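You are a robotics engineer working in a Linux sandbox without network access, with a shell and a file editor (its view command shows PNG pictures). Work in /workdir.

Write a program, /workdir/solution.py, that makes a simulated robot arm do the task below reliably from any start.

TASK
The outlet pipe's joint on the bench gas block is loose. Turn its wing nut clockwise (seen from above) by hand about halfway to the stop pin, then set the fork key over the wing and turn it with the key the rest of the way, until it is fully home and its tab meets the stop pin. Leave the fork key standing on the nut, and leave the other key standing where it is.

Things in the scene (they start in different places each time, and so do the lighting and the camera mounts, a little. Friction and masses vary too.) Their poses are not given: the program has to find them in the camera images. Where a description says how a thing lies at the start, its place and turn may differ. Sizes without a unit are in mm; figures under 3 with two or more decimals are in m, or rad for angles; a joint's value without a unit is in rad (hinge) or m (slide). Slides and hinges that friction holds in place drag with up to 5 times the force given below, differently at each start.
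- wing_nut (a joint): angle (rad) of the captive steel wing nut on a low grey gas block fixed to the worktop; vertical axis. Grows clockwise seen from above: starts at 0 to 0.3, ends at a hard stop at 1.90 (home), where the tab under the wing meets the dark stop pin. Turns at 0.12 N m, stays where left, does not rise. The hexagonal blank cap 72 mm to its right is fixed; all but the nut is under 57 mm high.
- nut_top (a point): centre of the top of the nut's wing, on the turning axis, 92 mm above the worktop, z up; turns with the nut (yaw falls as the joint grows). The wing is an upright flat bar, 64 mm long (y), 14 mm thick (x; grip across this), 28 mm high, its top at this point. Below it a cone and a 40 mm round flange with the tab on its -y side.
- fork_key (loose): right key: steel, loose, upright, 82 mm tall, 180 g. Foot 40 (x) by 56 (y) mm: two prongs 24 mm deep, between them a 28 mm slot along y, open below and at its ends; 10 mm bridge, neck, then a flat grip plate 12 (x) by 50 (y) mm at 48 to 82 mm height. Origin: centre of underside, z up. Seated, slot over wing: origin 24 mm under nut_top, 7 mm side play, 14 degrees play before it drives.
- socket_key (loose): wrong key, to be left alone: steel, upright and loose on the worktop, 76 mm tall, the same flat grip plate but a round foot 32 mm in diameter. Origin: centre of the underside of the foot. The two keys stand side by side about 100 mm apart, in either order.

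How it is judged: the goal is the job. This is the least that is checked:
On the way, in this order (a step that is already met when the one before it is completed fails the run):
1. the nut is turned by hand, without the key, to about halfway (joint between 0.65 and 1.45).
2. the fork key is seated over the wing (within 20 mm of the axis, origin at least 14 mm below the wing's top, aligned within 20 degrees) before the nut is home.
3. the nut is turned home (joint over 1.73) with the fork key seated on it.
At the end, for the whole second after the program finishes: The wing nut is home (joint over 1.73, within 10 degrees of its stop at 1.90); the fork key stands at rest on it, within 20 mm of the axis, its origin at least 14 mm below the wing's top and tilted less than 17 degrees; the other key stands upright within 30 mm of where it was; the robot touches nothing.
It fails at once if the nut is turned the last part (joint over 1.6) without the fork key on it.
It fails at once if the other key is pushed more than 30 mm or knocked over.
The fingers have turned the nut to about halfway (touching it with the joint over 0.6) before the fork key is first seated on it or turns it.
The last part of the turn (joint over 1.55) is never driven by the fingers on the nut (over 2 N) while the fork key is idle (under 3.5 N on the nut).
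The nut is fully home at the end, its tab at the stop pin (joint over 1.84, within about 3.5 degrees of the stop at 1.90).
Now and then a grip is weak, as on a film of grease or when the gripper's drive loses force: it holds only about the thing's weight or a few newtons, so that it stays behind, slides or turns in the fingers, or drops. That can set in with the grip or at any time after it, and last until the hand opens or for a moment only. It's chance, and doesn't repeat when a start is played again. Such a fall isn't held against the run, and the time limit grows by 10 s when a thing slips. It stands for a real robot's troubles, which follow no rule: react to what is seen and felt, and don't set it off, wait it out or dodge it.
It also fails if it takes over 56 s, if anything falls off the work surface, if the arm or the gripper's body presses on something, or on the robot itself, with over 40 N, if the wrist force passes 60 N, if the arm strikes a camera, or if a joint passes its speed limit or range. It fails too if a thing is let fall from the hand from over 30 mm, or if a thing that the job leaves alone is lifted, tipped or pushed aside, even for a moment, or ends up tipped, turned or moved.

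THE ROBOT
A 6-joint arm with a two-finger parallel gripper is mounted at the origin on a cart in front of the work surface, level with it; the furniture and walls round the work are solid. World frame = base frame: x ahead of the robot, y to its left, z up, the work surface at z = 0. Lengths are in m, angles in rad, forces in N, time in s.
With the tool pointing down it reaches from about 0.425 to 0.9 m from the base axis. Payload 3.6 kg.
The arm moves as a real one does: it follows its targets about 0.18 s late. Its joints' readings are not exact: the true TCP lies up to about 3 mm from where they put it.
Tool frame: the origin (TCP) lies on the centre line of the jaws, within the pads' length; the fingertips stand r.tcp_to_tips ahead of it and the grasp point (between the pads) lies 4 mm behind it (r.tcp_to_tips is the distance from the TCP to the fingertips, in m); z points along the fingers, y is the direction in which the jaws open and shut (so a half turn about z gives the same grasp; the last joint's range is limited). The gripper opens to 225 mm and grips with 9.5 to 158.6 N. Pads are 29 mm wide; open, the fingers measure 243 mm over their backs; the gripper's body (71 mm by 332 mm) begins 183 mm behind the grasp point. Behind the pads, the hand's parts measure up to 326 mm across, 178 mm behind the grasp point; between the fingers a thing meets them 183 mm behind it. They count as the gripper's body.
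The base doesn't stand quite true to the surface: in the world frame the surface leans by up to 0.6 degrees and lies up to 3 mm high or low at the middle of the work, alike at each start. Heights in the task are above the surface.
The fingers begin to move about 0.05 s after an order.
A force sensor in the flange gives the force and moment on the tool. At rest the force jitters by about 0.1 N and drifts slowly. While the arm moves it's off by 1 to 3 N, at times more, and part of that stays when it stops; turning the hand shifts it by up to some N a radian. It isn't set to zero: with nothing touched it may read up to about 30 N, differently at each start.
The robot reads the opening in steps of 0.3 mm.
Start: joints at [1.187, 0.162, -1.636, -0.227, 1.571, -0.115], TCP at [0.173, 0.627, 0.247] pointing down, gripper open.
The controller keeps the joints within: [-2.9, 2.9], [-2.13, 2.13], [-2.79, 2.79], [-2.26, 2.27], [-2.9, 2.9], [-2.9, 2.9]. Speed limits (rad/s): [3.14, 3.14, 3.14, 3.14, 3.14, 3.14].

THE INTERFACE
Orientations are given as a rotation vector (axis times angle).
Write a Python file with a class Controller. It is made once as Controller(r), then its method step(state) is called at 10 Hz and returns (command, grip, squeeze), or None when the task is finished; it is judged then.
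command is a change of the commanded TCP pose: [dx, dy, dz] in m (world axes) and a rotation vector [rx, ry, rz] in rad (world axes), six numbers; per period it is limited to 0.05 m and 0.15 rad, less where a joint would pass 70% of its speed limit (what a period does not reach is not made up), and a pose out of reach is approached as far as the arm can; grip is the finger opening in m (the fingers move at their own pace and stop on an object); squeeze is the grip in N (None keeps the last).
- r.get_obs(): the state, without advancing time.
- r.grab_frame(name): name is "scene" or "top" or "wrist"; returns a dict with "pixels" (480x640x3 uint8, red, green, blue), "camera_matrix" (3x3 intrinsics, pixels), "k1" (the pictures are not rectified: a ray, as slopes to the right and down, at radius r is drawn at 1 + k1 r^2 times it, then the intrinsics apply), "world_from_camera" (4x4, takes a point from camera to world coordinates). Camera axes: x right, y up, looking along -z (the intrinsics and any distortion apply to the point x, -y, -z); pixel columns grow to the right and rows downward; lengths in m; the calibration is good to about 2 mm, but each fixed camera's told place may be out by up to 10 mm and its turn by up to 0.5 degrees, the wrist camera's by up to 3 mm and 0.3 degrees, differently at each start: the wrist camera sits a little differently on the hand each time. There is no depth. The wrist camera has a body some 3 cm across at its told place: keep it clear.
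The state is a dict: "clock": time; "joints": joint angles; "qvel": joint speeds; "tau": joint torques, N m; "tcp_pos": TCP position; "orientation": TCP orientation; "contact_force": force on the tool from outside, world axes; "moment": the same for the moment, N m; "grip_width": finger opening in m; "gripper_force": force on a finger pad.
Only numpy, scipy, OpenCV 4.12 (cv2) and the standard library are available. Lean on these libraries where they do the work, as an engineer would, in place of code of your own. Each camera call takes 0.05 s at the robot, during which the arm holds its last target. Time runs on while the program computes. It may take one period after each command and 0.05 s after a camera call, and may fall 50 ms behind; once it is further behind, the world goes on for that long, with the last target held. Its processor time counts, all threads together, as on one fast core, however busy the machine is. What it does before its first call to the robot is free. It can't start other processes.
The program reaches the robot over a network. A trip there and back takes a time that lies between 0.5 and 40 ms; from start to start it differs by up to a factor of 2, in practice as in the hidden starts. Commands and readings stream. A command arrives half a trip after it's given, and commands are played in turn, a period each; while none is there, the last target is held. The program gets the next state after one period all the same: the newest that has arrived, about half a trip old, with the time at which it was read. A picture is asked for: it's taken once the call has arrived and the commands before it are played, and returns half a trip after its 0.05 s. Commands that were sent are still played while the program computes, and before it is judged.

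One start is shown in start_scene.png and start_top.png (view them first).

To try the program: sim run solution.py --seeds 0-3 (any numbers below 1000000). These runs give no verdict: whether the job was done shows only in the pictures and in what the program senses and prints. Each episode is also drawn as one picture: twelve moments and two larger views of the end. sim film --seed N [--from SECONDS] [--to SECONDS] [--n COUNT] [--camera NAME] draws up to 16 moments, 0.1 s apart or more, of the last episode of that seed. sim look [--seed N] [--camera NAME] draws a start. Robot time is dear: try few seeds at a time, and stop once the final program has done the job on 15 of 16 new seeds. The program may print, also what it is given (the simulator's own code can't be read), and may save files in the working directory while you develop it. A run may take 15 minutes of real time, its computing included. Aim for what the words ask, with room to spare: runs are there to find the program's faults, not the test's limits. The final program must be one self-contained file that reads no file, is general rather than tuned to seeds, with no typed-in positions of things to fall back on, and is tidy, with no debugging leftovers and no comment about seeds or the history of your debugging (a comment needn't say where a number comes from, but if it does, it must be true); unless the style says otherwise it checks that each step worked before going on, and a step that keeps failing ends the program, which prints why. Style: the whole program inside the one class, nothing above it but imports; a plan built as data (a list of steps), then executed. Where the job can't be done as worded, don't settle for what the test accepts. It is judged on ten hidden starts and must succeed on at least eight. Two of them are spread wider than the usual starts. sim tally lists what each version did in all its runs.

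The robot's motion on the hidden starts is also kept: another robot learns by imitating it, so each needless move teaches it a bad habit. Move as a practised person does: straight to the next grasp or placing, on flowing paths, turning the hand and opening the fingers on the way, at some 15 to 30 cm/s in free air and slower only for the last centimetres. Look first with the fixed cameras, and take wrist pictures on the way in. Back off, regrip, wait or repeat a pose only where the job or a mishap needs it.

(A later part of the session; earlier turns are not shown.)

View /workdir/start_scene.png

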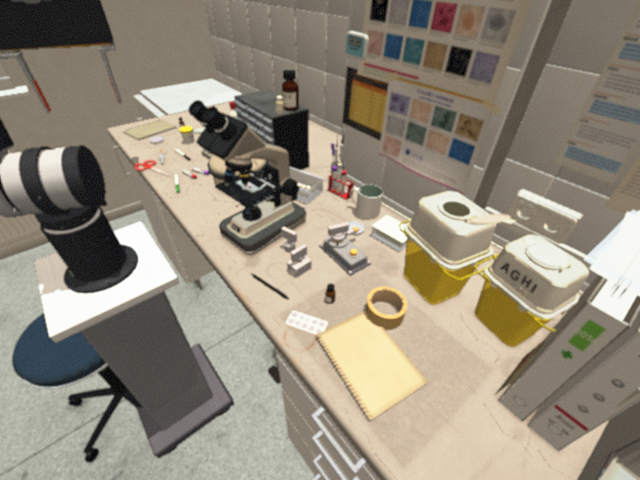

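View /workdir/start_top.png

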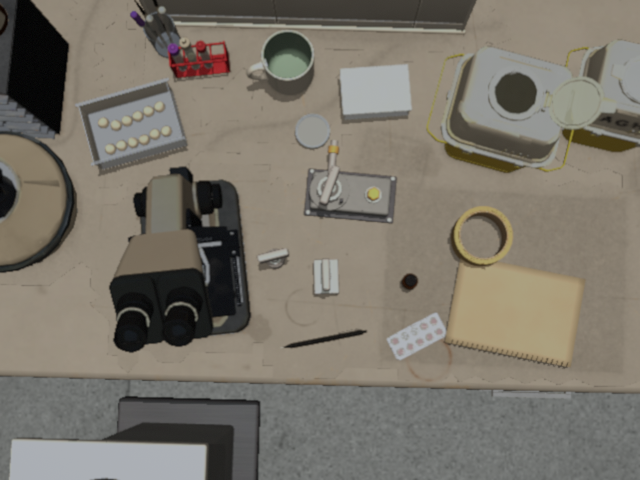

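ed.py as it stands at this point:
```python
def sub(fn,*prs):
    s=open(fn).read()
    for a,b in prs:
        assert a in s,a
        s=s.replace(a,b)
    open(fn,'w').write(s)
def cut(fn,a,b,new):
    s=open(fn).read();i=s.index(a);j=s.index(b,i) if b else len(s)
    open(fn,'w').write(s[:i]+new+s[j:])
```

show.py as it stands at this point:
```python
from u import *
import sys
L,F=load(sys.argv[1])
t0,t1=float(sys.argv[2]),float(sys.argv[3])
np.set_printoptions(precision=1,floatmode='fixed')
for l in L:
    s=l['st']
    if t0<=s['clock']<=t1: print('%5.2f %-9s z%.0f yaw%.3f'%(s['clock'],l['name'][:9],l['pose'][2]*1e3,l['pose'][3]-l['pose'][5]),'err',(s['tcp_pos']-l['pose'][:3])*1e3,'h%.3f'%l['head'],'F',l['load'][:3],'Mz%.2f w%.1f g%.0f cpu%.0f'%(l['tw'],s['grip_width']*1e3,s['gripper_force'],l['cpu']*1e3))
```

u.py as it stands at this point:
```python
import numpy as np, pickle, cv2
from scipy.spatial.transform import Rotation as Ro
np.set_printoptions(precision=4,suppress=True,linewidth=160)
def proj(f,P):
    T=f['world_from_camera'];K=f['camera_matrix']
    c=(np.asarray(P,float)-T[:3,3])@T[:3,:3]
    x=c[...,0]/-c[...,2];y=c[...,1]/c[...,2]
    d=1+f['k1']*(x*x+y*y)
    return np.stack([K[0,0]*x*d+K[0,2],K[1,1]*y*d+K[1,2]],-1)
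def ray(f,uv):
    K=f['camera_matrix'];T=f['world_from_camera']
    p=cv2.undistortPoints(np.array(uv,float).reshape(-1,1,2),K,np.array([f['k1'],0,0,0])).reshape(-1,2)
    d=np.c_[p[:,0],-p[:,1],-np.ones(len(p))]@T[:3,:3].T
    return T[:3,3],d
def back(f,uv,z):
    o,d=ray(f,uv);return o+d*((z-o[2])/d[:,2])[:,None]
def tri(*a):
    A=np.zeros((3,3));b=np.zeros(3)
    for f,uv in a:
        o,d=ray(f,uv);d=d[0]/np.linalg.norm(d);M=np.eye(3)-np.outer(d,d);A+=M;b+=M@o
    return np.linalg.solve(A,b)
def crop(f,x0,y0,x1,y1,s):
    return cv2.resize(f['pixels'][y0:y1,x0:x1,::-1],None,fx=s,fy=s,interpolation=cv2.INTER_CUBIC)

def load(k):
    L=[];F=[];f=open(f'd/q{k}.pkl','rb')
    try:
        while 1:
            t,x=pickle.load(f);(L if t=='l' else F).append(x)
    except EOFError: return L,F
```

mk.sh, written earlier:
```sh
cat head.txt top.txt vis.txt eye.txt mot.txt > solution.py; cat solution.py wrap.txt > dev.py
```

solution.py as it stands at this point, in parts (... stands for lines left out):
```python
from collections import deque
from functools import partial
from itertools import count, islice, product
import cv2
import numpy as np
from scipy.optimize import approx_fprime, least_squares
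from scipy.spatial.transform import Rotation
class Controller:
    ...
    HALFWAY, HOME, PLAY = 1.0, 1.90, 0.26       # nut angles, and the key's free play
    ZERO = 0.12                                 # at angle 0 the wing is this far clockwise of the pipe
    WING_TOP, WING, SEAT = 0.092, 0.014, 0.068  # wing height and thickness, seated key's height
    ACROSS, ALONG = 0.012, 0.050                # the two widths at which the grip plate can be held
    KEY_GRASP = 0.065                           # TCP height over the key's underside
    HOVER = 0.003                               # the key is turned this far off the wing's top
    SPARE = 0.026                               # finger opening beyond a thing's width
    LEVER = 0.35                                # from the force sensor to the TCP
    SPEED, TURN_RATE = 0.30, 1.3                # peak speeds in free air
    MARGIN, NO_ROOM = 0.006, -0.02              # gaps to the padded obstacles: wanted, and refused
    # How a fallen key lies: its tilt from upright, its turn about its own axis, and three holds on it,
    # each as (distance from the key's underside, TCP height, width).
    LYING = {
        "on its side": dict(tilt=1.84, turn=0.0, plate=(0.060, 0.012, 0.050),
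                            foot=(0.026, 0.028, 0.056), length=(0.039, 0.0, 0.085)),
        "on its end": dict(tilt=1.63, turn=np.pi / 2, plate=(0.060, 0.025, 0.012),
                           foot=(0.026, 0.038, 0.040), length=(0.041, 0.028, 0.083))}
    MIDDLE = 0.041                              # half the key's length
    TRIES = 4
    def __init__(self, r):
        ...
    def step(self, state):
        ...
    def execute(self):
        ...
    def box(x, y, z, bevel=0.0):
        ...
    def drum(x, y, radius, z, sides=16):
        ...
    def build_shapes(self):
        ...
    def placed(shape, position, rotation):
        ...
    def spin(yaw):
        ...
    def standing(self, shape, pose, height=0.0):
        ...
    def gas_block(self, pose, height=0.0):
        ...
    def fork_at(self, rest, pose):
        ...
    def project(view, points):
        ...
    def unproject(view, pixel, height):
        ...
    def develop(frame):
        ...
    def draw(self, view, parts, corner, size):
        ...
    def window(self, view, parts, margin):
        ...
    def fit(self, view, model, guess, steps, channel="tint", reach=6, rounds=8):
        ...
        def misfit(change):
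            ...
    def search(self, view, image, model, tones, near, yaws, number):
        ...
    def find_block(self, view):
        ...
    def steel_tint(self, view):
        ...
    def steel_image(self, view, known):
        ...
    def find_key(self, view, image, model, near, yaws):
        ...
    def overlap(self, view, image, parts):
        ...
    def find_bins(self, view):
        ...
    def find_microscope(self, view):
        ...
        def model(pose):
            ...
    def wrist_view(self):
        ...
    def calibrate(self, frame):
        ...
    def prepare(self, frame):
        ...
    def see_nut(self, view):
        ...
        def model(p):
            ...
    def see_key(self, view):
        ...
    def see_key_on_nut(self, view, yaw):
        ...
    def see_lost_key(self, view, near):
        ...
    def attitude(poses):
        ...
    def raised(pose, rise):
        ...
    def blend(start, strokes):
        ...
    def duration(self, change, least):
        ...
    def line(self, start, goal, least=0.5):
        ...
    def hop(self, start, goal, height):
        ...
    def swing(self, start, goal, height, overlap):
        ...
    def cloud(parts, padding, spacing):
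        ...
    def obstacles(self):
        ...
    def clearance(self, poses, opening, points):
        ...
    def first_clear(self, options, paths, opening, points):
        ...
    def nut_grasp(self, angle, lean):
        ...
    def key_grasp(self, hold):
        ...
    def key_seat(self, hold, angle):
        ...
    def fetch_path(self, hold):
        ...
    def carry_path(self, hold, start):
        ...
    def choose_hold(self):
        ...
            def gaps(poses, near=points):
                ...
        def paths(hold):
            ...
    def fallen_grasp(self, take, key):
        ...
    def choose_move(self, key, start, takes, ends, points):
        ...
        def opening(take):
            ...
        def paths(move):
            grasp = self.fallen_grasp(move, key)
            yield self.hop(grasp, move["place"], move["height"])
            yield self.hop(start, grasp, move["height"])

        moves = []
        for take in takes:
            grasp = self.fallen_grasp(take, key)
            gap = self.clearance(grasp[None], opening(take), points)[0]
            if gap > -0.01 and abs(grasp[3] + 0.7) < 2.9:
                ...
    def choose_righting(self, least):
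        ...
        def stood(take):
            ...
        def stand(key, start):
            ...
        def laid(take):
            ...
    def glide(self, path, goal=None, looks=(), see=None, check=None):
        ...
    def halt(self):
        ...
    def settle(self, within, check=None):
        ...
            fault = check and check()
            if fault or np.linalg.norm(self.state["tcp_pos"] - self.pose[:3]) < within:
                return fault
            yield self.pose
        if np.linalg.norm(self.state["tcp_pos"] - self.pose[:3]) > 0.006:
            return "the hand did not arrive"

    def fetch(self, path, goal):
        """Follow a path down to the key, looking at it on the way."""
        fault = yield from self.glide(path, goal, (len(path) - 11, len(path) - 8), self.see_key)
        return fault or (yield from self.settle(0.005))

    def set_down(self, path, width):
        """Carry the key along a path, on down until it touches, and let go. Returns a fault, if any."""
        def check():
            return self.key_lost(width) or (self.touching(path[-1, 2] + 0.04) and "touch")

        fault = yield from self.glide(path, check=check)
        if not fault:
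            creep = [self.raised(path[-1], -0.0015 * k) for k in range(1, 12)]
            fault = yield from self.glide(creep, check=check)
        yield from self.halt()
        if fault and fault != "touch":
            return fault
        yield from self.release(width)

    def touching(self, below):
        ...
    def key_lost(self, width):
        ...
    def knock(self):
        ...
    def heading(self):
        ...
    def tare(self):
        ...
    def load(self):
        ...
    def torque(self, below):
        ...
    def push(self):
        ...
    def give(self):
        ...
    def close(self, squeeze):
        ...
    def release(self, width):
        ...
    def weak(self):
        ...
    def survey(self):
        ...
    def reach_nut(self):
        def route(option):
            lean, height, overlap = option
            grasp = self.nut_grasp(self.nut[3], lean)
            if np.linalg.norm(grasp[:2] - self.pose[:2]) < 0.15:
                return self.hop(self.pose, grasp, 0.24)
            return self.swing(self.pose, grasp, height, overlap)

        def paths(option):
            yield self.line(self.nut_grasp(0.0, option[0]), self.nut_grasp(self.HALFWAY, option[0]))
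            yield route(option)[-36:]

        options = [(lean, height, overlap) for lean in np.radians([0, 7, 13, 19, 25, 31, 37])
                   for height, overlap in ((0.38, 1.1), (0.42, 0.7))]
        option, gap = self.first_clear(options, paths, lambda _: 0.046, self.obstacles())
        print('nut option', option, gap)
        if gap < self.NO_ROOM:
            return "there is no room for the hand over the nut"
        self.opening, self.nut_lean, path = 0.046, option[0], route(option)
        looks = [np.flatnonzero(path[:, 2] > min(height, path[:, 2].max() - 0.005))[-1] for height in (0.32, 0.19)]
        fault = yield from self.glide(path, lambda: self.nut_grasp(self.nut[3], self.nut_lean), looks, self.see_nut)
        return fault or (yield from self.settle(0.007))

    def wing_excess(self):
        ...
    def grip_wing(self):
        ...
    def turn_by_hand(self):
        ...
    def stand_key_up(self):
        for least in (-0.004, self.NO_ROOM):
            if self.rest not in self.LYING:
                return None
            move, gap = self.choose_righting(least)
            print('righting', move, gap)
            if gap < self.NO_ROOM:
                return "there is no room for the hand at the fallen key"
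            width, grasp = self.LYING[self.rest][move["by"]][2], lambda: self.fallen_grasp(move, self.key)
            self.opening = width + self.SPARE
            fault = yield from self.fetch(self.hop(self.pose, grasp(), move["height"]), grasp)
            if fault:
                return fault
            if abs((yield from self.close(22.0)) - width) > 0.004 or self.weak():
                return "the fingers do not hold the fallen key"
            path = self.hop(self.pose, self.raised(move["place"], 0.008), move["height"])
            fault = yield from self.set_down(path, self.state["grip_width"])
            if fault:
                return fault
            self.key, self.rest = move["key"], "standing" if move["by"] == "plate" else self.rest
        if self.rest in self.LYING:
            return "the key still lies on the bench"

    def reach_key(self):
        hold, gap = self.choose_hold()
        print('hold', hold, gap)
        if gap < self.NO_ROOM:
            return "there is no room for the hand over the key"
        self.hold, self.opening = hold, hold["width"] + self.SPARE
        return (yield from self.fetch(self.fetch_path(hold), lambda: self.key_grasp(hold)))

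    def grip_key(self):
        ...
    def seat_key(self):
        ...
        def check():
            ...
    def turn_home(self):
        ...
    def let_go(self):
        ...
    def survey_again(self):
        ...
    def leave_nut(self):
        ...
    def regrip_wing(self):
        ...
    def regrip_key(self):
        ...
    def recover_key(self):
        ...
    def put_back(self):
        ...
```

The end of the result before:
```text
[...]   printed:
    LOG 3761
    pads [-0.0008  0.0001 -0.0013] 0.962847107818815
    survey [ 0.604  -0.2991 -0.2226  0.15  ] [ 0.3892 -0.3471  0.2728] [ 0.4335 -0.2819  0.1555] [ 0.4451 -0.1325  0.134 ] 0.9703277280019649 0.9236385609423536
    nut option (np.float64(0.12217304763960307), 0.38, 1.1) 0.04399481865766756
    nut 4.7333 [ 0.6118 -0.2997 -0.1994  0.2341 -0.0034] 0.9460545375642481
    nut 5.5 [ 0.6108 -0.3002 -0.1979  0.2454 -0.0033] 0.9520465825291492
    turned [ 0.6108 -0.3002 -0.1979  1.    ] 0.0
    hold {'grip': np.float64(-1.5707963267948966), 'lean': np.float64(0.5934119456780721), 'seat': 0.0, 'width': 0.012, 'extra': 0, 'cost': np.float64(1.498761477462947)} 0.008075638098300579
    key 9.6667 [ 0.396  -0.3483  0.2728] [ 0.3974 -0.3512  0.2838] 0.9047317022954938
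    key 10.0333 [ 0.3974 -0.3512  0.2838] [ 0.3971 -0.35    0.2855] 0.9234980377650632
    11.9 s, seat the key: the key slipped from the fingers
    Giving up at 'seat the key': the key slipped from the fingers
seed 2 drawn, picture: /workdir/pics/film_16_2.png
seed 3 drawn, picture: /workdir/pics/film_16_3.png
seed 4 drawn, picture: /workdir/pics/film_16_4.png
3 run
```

```bash
cd /workdir && cat > e.py <<'EOF'
from ed import *
cut('mot.txt','    def fetch(self, path, goal):','    def set_down','''    def fetch(self, path, goal, width):
        """Follow a path down to the key, looking at it and setting the fingers on the way."""
        def set_fingers():
            risen = self.state["tcp_pos"][2] > path[:, 2].max() - 0.03
            self.opening = width + self.SPARE if risen else max(self.opening, width + self.SPARE)

        fault = yield from self.glide(path, goal, (len(path) - 11, len(path) - 8), self.see_key, set_fingers)
        return fault or (yield from self.settle(0.005))

''')
sub('mot.txt',
('''            risen = self.state["tcp_pos"][2] > path[:, 2].max() - 0.03
            self.opening = width + self.SPARE if risen else max(self.opening, width + self.SPARE)
''','''            if self.opening < width + self.SPARE or self.state["tcp_pos"][2] > path[:, 2].max() - 0.03:
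                self.opening = width + self.SPARE
'''),
('''        for least in (-0.004, self.NO_ROOM):
''','''        for least in (-0.004, self.TIGHT):
'''),
('''            if gap < self.NO_ROOM:
                return "there is no room for the hand at the fallen key"
            width, grasp = self.LYING[self.rest][move["by"]][2], lambda: self.fallen_grasp(move, self.key)
            self.opening = width + self.SPARE
            fault = yield from self.fetch(self.hop(self.pose, grasp(), move["height"]), grasp)
''','''            if gap < self.TIGHT:
                return "there is no room for the hand at the fallen key"
            width = self.LYING[self.rest][move["by"]][2]
            path = self.hop(self.pose, self.fallen_grasp(move, self.key), move["height"])
            fault = yield from self.fetch(path, lambda: self.fallen_grasp(move, self.key), width)
'''),
('''        self.hold, self.opening = hold, hold["width"] + self.SPARE
        return (yield from self.fetch(self.fetch_path(hold), lambda: self.key_grasp(hold)))
''','''        self.hold = hold
        return (yield from self.fetch(self.fetch_path(hold), lambda: self.key_grasp(hold), hold["width"]))
'''),
('if gap > -0.01 and','if gap > self.TIGHT and'))
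sub('top.txt',('''    MARGIN, NO_ROOM = 0.006, -0.02              # gaps to the padded obstacles: wanted, and refused
''','''    MARGIN, NO_ROOM = 0.006, -0.02              # gaps to the padded obstacles: wanted, and refused
    TIGHT = -0.009                              # the gap refused at a fallen key, low among the other things
'''))
open('mk.sh','w').write('''cat head.txt top.txt vis.txt eye.txt mot.txt > full.tmp; cat full.tmp wrap.txt > dev.py
grep -v "^ *print('" full.tmp > solution.py; rm full.tmp
''')
EOF
python e.py && sh mk.sh && grep -n "print" solution.py
sed "s/^FAULT = None/FAULT = ('wing','turn_by_hand',4,3)/" dev.py > devf.py; sim run devf.py --seeds 104 | cut -c1-220
sed "s/^FAULT = None/FAULT = ('open','turn_home',9,2)/" dev.py > devf.py; sim run devf.py --seeds 107 | cut -c1-220
```

```text
94:            print(f"{self.state['clock']:.1f} s, {name}: {fault}")
97:                print(f"Giving up at '{name}': {fault}")
100:        print("Done: the nut is at its stop, with the fork key standing on it.")
1023:        print("The key is not in sight, or lies where it cannot be taken.")
seed 104: ran (20.07 s, 0.21 s of it while the program computed)
  peaks (forces smoothed over 0.04 s; joint_speed as a share of its limit): {'wrist_N': 9.66, 'joint_speed': 0.39}
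  printed:
    LOG 1648
    pads [0.0013 0.0007 0.0012] 0.9697293277086874
    survey [ 0.619  -0.2904 -0.188   0.15  ] [ 0.4722 -0.2974  0.4334] [ 0.4271 -0.3781 -0.0509] [ 0.4413 -0.1315  0.1437] 0.9778588307847303 0.9387559448387117
    nut option (np.float64(0.12217304763960307), 0.38, 1.1) 0.035860573170235076
    nut 4.7917 [ 0.6305 -0.2932 -0.1807  0.2842  0.0012] 0.9189618751586538
    nut 5.5583 [ 0.6294 -0.2944 -0.1775  0.2623 -0.0009] 0.9215683900556367
    7.7 s, turn by hand: the wing slips in the fingers
    turned [ 0.6294 -0.2944 -0.1775  1.    ] 0.0
    hold {'grip': np.float64(-1.5707963267948966), 'lean': np.float64(0.5934119456780721), 'seat': 0.0, 'width': 0.012, 'extra': 0, 'cost': np.float64(3.442373837175084)} -0.0001996144750146811
    key 11.825 standing [ 0.4826 -0.3015  0.4334] [ 0.4833 -0.3027  0.4414] 0.9129388564997769
    key 12.1917 standing [ 0.4833 -0.3027  0.4414] [ 0.4833 -0.3027  0.4432] 0.8891965404688461
    home -0.02431887116789122 0.4818768305357173 0.3535079528133771
    on nut [ 0.0013  0.0017 -0.0082] 2491 0.9987956643918106
    Done: the nut is at its stop, with the fork key standing on it.
seed 104 drawn, picture: /workdir/pics/film_26_104.png
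1 run
seed 107: ran (32.92 s, 0.68 s of it while the program computed)
  peaks (forces smoothed over 0.04 s; joint_speed as a share of its limit): {'wrist_N': 18.77, 'joint_speed': 0.43}
  printed:
    LOG 6815
    pads [-0.0005 -0.0005  0.    ] 0.9436234249189502
    survey [ 0.4984 -0.2857  0.1127  0.15  ] [ 0.5059 -0.4729 -0.1169] [ 0.4059 -0.3418  0.036 ] [ 0.4509 -0.1431  0.1227] 0.9835385197549393 0.9368021906903361
    nut option (np.float64(0.33161255787892263), 0.38, 1.1) 0.016128380335674326
    nut 5.0333 [ 0.4981 -0.2751  0.1299  0.0119 -0.005 ] 0.9479810613570487
    nut 5.8 [ 0.4976 -0.2747  0.132   0.0217 -0.0025] 0.9301604372040122
    turned [ 0.4976 -0.2747  0.132   1.    ] 0.0
    hold {'grip': np.float64(-3.141592653589793), 'lean': np.float64(0.5934119456780721), 'seat': 1.5707963267948966, 'width': 0.05, 'extra': 0, 'cost': np.float64(5.7046486707733175)} 0.0012253698461684639
    key 12.2667 standing [ 0.5051 -0.4619 -0.1169] [ 0.5031 -0.4657 -0.1012] 0.9447525378138113
    key 12.6333 standing [ 0.5031 -0.4657 -0.1012] [ 0.5027 -0.4655 -0.0978] 0.9384717983755101
    20.5 s, turn home: the key slips in the fingers
    home 0.03362965167101306 1.5806715586244267 1.0954604563841726
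    on nut [ 0.0019  0.0023 -0.0434] 4098 0.33357735480722306
    24.4 s, let go: the key is not on the nut
    finds [('standing', array([ 0.2381, -0.4293,  3.1869]), 0.7970806555471386), ('on its side', array([ 0.2166, -0.4238,  2.919 ]), 0.784087725931764), ('on its end', None, 0.0)]
    on nut [ 0.002   0.0015 -0.2485] 232 1.0
    hold {'grip': np.float64(0.0), 'lean': np.float64(0.0), 'seat': 1.5707963267948966, 'width': 0.05, 'extra': 0, 'cost': np.float64(1.3419819220813776)} 0.010731551067773007
    key 27.075 seated [ 0.4995 -0.2732 -0.5657] [ 0.4994 -0.2733 -0.5635] 0.893217818257089
    key 27.4417 seated [ 0.4994 -0.2733 -0.5635] [ 0.4993 -0.2734 -0.5662] 0.8878471427580719
    home -0.010849612025995548 0.8494704173676514 0.36425931512739723
    on nut [ 0.0022  0.0024 -0.0232] 412 1.0
    Done: the nut is at its stop, with the fork key standing on it.
seed 107 drawn, picture: /workdir/pics/film_27_107.png
1 run
```

View /workdir/pics/film_27_107.png

```bash
cd /workdir && python show.py 6815 19 25 | cut -c1-130; python show.py 1648 7 10 | cut -c1-130; python - <<'EOF'
from u import *
L,F=load('6815')
for i,f in enumerate(F): print(i,f['name'],f['step'],f['st']['clock'])
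cv2.imwrite('a.png',np.vstack([np.hstack([F[i]['pixels'][...,::-1] for i in p]) for p in ((6,7),(9,10))]))
EOF
```

View /workdir/a.png

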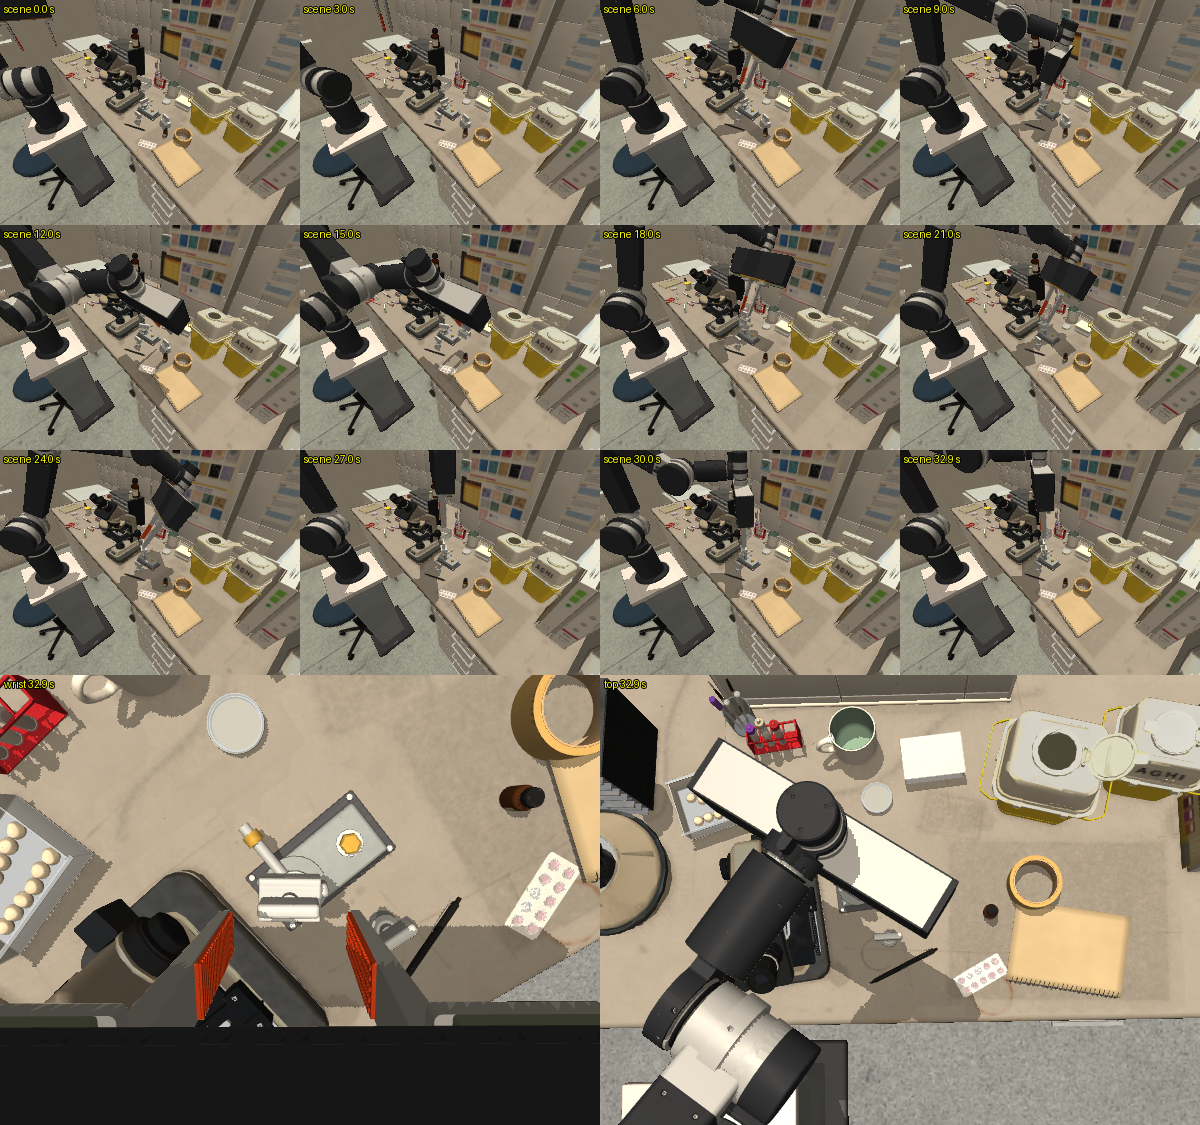

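```text
19.03 seat_key  z142 yaw0.583 err [ 0.8  0.0 20.9] h0.582 F [ 0.3 -0.2 -1.5] Mz-0.61 w49.9 g16 cpu0
19.13 seat_key  z137 yaw0.583 err [ 0.7  0.1 18.7] h0.583 F [-0.7 -0.7 -3.6] Mz-0.61 w49.9 g16 cpu0
19.23 seat_key  z134 yaw0.583 err [ 0.4  0.3 14.6] h0.583 F [-0.7 -0.8 -3.7] Mz-0.62 w49.9 g16 cpu0
19.33 seat_key  z133 yaw0.583 err [0.2 0.4 9.5] h0.583 F [-0.1 -0.5 -2.7] Mz-0.64 w49.9 g16 cpu0
19.43 seat_key  z133 yaw0.583 err [0.1 0.4 5.0] h0.583 F [-0.5 -0.7 -3.5] Mz-0.60 w49.9 g16 cpu0
19.53 turn_home z133 yaw0.558 err [0.1 0.4 2.3] h0.583 F [ 0.0  0.0 -0.0] Mz-0.00 w49.9 g16 cpu0
19.63 turn_home z133 yaw0.508 err [0.1 0.3 1.1] h0.583 F [0.5 0.0 1.3] Mz0.00 w49.9 g36 cpu1
19.73 turn_home z133 yaw0.433 err [-0.4  0.4 -0.7] h0.581 F [-0.8 -0.4 -1.4] Mz0.03 w49.9 g36 cpu0
19.83 turn_home z133 yaw0.353 err [-0.6  1.5 -1.3] h0.548 F [-0.2  0.4 -0.0] Mz0.00 w49.9 g36 cpu0
19.93 turn_home z133 yaw0.273 err [-0.1  1.5 -1.1] h0.495 F [0.2 0.2 0.5] Mz0.01 w49.9 g36 cpu0
20.03 turn_home z133 yaw0.193 err [-0.0  1.4 -1.2] h0.426 F [-0.3 -0.0 -0.5] Mz-0.04 w49.9 g36 cpu0
20.13 turn_home z133 yaw0.113 err [-0.0  1.3 -1.3] h0.350 F [-0.9 -0.1 -0.4] Mz0.41 w49.9 g36 cpu0
20.23 turn_home z133 yaw0.033 err [ 0.1  1.3 -1.3] h0.273 F [ 1.0 -0.0  0.4] Mz0.43 w49.9 g36 cpu0
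20.33 turn_home z133 yaw-0.047 err [ 0.2  1.3 -1.3] h0.193 F [ 1.7 -0.3 -0.2] Mz0.43 w49.9 g36 cpu0
20.43 turn_home z133 yaw-0.127 err [ 0.4  1.3 -1.3] h0.113 F [ 2.6 -0.4 -0.8] Mz0.44 w49.9 g36 cpu0
20.53 regrip_ke z133 yaw-0.127 err [ 0.3  1.2 -1.3] h0.033 F [-0.7 -0.0  0.3] Mz-0.08 w51.0 g0 cpu0
20.63 regrip_ke z133 yaw-0.127 err [-0.2  1.0 -1.4] h-0.045 F [-1.4 -0.2 -0.5] Mz-0.10 w52.6 g0 cpu0
20.73 regrip_ke z133 yaw-0.127 err [-0.3  0.8 -1.2] h-0.091 F [-1.5  0.0 -0.8] Mz-0.11 w54.6 g0 cpu0
20.83 regrip_ke z133 yaw-0.086 err [-0.1  0.9 -0.1] h-0.111 F [-1.4  0.3 -0.6] Mz-0.07 w65.4 g0 cpu0
20.93 regrip_ke z132 yaw0.003 err [0.1 0.7 1.4] h-0.118 F [-0.8 -0.2  0.8] Mz-0.09 w78.1 g0 cpu0
21.03 regrip_ke z131 yaw0.093 err [0.0 0.6 2.4] h-0.114 F [-1.3  0.3  2.0] Mz-0.15 w81.4 g0 cpu0
21.13 regrip_ke z130 yaw0.133 err [-0.6 -0.7  0.7] h-0.062 F [-1.2 -0.1 -0.4] Mz-0.09 w82.0 g0 cpu0
21.23 regrip_ke z130 yaw0.133 err [-0.6 -0.6 -0.7] h0.011 F [-0.4  0.3  0.8] Mz-0.07 w82.0 g0 cpu0
21.33 grip_key  z130 yaw0.133 err [-0.4 -0.3 -1.3] h0.073 F [ 0.0  0.0 -0.0] Mz-0.00 w82.0 g0 cpu0
21.43 grip_key  z130 yaw0.133 err [-0.4 -0.3 -1.4] h0.107 F [ 0.3 -0.1  0.3] Mz0.01 w80.3 g0 cpu0
21.53 grip_key  z130 yaw0.133 err [-0.2 -0.3 -0.9] h0.122 F [ 0.4 -0.2  0.6] Mz-0.02 w69.5 g0 cpu0
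21.63 grip_key  z130 yaw0.133 err [-0.1 -0.1 -0.3] h0.128 F [ 0.4 -0.3  0.6] Mz-0.02 w56.2 g0 cpu0
21.73 seat_key  z131 yaw0.133 err [-0.1  0.2 -0.8] h0.130 F [ 0.2 -0.3 -1.7] Mz-0.00 w50.1 g16 cpu0
21.83 seat_key  z133 yaw0.133 err [-0.1  0.4 -2.1] h0.132 F [ 0.2 -0.3 -1.7] Mz-0.01 w50.1 g16 cpu0
21.93 seat_key  z133 yaw0.133 err [ 0.0  0.4 -2.4] h0.132 F [ 0.2 -0.4 -1.7] Mz-0.01 w50.1 g16 cpu0
22.03 turn_home z133 yaw0.108 err [ 0.1  0.3 -2.0] h0.133 F [ 0.1 -0.3 -1.9] Mz0.00 w50.1 g16 cpu0
22.13 turn_home z133 yaw0.058 err [ 0.2  0.3 -1.6] h0.133 F [ 0.9 -0.6 -1.0] Mz0.01 w49.9 g36 cpu0
22.23 turn_home z133 yaw-0.017 err [-0.9  0.9 -0.2] h0.132 F [ 0.3  0.4 -3.0] Mz0.03 w49.9 g36 cpu1
22.33 turn_home z133 yaw-0.097 err [0.4 1.3 2.9] h0.100 F [-3.1 -0.5 -3.6] Mz0.46 w49.9 g36 cpu0
22.43 turn_home z133 yaw-0.177 err [0.3 1.2 3.0] h0.045 F [-2.0 -0.5 -2.7] Mz0.49 w49.9 g36 cpu0
22.53 turn_home z133 yaw-0.257 err [0.4 1.1 3.0] h-0.024 F [-1.6  0.0 -2.2] Mz0.50 w49.9 g36 cpu0
22.63 turn_home z133 yaw-0.337 err [0.5 1.1 3.0] h-0.100 F [-1.3  0.3 -2.6] Mz0.47 w49.9 g36 cpu0
22.73 turn_home z133 yaw-0.417 err [0.5 1.1 3.0] h-0.179 F [-0.7  0.4 -2.9] Mz0.49 w49.9 g36 cpu0
22.83 turn_home z133 yaw-0.473 err [0.6 1.0 3.0] h-0.258 F [ 0.1  0.3 -3.1] Mz0.50 w49.9 g36 cpu0
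22.93 turn_home z133 yaw-0.509 err [0.7 1.0 3.0] h-0.338 F [ 0.7  0.3 -3.5] Mz0.49 w49.9 g36 cpu0
23.03 turn_home z133 yaw-0.533 err [0.8 1.0 3.0] h-0.407 F [ 1.2  0.5 -4.3] Mz0.48 w49.9 g36 cpu0
23.13 turn_home z133 yaw-0.549 err [0.8 1.0 3.0] h-0.459 F [ 1.3  0.7 -5.0] Mz0.48 w49.9 g36 cpu0
23.23 turn_home z133 yaw-0.562 err [1.0 0.9 2.8] h-0.499 F [1.7 1.4 0.8] Mz0.44 w49.9 g36 cpu0
23.33 turn_home z133 yaw-0.575 err [1.0 0.8 2.1] h-0.526 F [2.9 1.2 1.2] Mz0.55 w49.9 g36 cpu0
23.43 let_go    z133 yaw-0.514 err [1.0 0.6 1.8] h-0.544 F [2.4 1.7 6.7] Mz1.58 w49.9 g36 cpu0
23.53 let_go    z133 yaw-0.514 err [0.5 0.3 1.4] h-0.558 F [-1.2 -0.4 -1.7] Mz-0.03 w51.2 g0 cpu0
23.63 let_go    z137 yaw-0.514 err [-0.1 -0.2 -3.0] h-0.555 F [-0.9  0.1 -1.8] Mz-0.02 w62.3 g0 cpu0
23.73 let_go    z147 yaw-0.514 err [ -0.8  -0.8 -13.2] h-0.535 F [-0.6  0.2 -1.4] Mz-0.03 w73.4 g0 cpu0
23.83 let_go    z161 yaw-0.514 err [ -0.8  -0.5 -25.5] h-0.525 F [-1.0  0.5 -2.5] Mz-0.01 w75.6 g0 cpu0
23.93 let_go    z176 yaw-0.514 err [ -0.8  -0.0 -35.6] h-0.519 F [-1.1  0.5 -2.6] Mz-0.02 w75.9 g0 cpu0
24.03 let_go    z190 yaw-0.514 err [ -0.8   0.4 -40.8] h-0.517 F [-0.4  0.1 -1.5] Mz-0.00 w75.9 g0 cpu0
24.13 let_go    z200 yaw-0.514 err [ -0.7   0.5 -38.9] h-0.516 F [-0.1 -0.1 -0.9] Mz-0.02 w75.9 g0 cpu0
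24.23 let_go    z203 yaw-0.514 err [ -0.4   0.4 -29.3] h-0.516 F [-0.9  0.4 -1.8] Mz-0.01 w75.9 g0 cpu0
24.33 let_go    z203 yaw-0.514 err [ -0.2   0.3 -17.2] h-0.516 F [-0.3  0.2 -0.8] Mz0.00 w75.9 g0 cpu0
24.43 recover_k z207 yaw-0.514 err [ -0.2   0.2 -12.1] h-0.515 F [-0.2  0.0 -0.5] Mz0.00 w75.9 g0 cpu44
24.65 recover_k z217 yaw-0.514 err [ -0.1   0.4 -14.3] h-0.514 F [-0.7  0.3 -1.8] Mz0.02 w77.6 g0 cpu0
24.75 recover_k z230 yaw-0.514 err [ -0.2   0.5 -24.7] h-0.514 F [-1.5  0.6 -3.3] Mz-0.01 w88.4 g0 cpu0
24.85 recover_k z244 yaw-0.514 err [ -0.1   0.4 -32.6] h-0.514 F [-1.2  0.5 -3.0] Mz-0.01 w101.7 g0 cpu0
24.95 recover_k z257 yaw-0.514 err [  0.2   0.3 -34.6] h-0.514 F [-0.6  0.2 -1.9] Mz-0.02 w108.9 g0 cpu0
 7.06 turn_by_h z81 yaw-0.586 err [0.3 0.0 0.8] h-0.560 F [-1.9 -1.5  2.9] Mz0.10 w14.1 g27 cpu0
 7.16 turn_by_h z81 yaw-0.660 err [0.3 0.1 0.8] h-0.560 F [-2.1 -1.1  3.6] Mz0.11 w14.1 g26 cpu0
 7.26 turn_by_h z81 yaw-0.767 err [0.3 0.0 0.8] h-0.567 F [-1.9 -1.1  4.0] Mz0.22 w14.1 g26 cpu0
 7.36 turn_by_h z81 yaw-0.892 err [0.3 0.1 0.8] h-0.612 F [-1.1 -0.7  2.6] Mz0.26 w14.1 g26 cpu0
 7.46 turn_by_h z81 yaw-1.021 err [0.4 0.1 0.9] h-0.688 F [ 0.8 -0.4  2.2] Mz0.29 w14.1 g26 cpu0
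 7.56 turn_by_h z81 yaw-1.140 err [0.3 0.0 0.8] h-0.791 F [ 0.7 -0.0  1.5] Mz0.03 w15.5 g0 cpu0
 7.66 regrip_wi z81 yaw-1.140 err [0.3 0.1 0.8] h-0.909 F [0.4 0.2 0.5] Mz-0.00 w26.0 g0 cpu0
 7.76 regrip_wi z81 yaw-1.140 err [0.4 0.1 0.8] h-1.025 F [ 0.5  0.4 -0.0] Mz-0.03 w29.6 g0 cpu0
 7.86 regrip_wi z81 yaw-1.140 err [0.3 0.1 0.8] h-1.092 F [0.7 0.2 0.9] Mz-0.04 w31.6 g0 cpu0
 7.96 regrip_wi z81 yaw-1.108 err [0.3 0.0 0.8] h-1.119 F [0.7 0.2 0.7] Mz-0.01 w42.4 g0 cpu0
 8.06 regrip_wi z81 yaw-1.025 err [0.3 0.1 0.8] h-1.130 F [0.7 0.3 1.0] Mz-0.02 w49.0 g0 cpu0
 8.16 regrip_wi z81 yaw-0.910 err [0.4 0.1 0.8] h-1.126 F [0.7 0.2 1.5] Mz-0.06 w49.9 g0 cpu0
 8.26 regrip_wi z81 yaw-0.781 err [0.3 0.1 0.8] h-1.078 F [0.7 0.2 1.6] Mz-0.03 w49.9 g0 cpu0
 8.36 regrip_wi z81 yaw-0.658 err [0.4 0.0 0.8] h-0.995 F [0.4 0.3 0.1] Mz-0.01 w50.1 g0 cpu0
 8.46 regrip_wi z81 yaw-0.559 err [0.4 0.1 0.9] h-0.887 F [0.4 0.2 0.5] Mz0.00 w50.1 g0 cpu0
 8.56 regrip_wi z81 yaw-0.503 err [0.3 0.1 0.8] h-0.769 F [0.3 0.0 2.2] Mz0.01 w50.1 g0 cpu0
 8.66 regrip_wi z81 yaw-0.497 err [0.3 0.1 0.8] h-0.660 F [0.2 0.0 1.5] Mz0.02 w50.1 g0 cpu0
 8.76 grip_wing z81 yaw-0.497 err [0.3 0.1 0.8] h-0.578 F [-0.0  0.0 -0.0] Mz-0.00 w50.1 g0 cpu0
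 8.86 grip_wing z81 yaw-0.497 err [0.4 0.1 0.9] h-0.533 F [-0.0  0.1 -0.8] Mz-0.02 w48.5 g0 cpu0
 8.96 grip_wing z81 yaw-0.497 err [0.3 0.0 0.8] h-0.513 F [ 0.0 -0.0 -0.2] Mz-0.02 w37.4 g0 cpu0
 9.06 grip_wing z81 yaw-0.497 err [0.4 0.1 0.8] h-0.505 F [-0.1 -0.0 -0.4] Mz-0.03 w24.4 g0 cpu0
 9.16 turn_by_h z81 yaw-0.523 err [0.3 0.0 0.7] h-0.503 F [-0.4 -2.8  4.5] Mz-0.25 w14.7 g25 cpu1
 9.26 turn_by_h z81 yaw-0.593 err [0.3 0.0 0.6] h-0.501 F [-0.3 -2.6  4.8] Mz-0.26 w14.7 g25 cpu1
 9.36 turn_by_h z81 yaw-0.695 err [0.3 0.0 0.6] h-0.506 F [ 0.8 -3.5  3.4] Mz-0.19 w14.7 g25 cpu1
 9.46 turn_by_h z81 yaw-0.816 err [0.3 0.0 0.6] h-0.548 F [ 2.1 -4.0  1.6] Mz0.23 w14.1 g26 cpu0
 9.56 turn_by_h z81 yaw-0.946 err [0.3 0.0 0.6] h-0.620 F [ 1.8 -2.9  2.3] Mz0.26 w14.1 g26 cpu0
 9.66 turn_by_h z81 yaw-1.071 err [0.3 0.1 0.6] h-0.719 F [ 3.1 -2.8  0.3] Mz0.27 w13.9 g26 cpu0
 9.76 turn_by_h z81 yaw-1.179 err [0.3 0.1 0.6] h-0.834 F [ 4.8 -3.1 -1.9] Mz0.28 w13.9 g26 cpu0
 9.86 turn_by_h z81 yaw-1.259 err [0.3 0.1 0.6] h-0.956 F [ 3.5 -1.5  1.7] Mz0.28 w13.9 g26 cpu0
 9.96 turn_by_h z81 yaw-1.298 err [0.3 0.1 0.6] h-1.071 F [ 4.3 -1.4  0.9] Mz0.28 w13.9 g26 cpu0
0 wrist - 0.0583
1 top - 0.125
2 wrist - 4.9333
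3 wrist - 5.7
4 wrist - 12.1667
5 wrist - 12.5333
6 wrist - 24.5
7 wrist - 26.1167
8 wrist - 26.975
9 wrist - 27.3417
10 wrist - 31.6083
```

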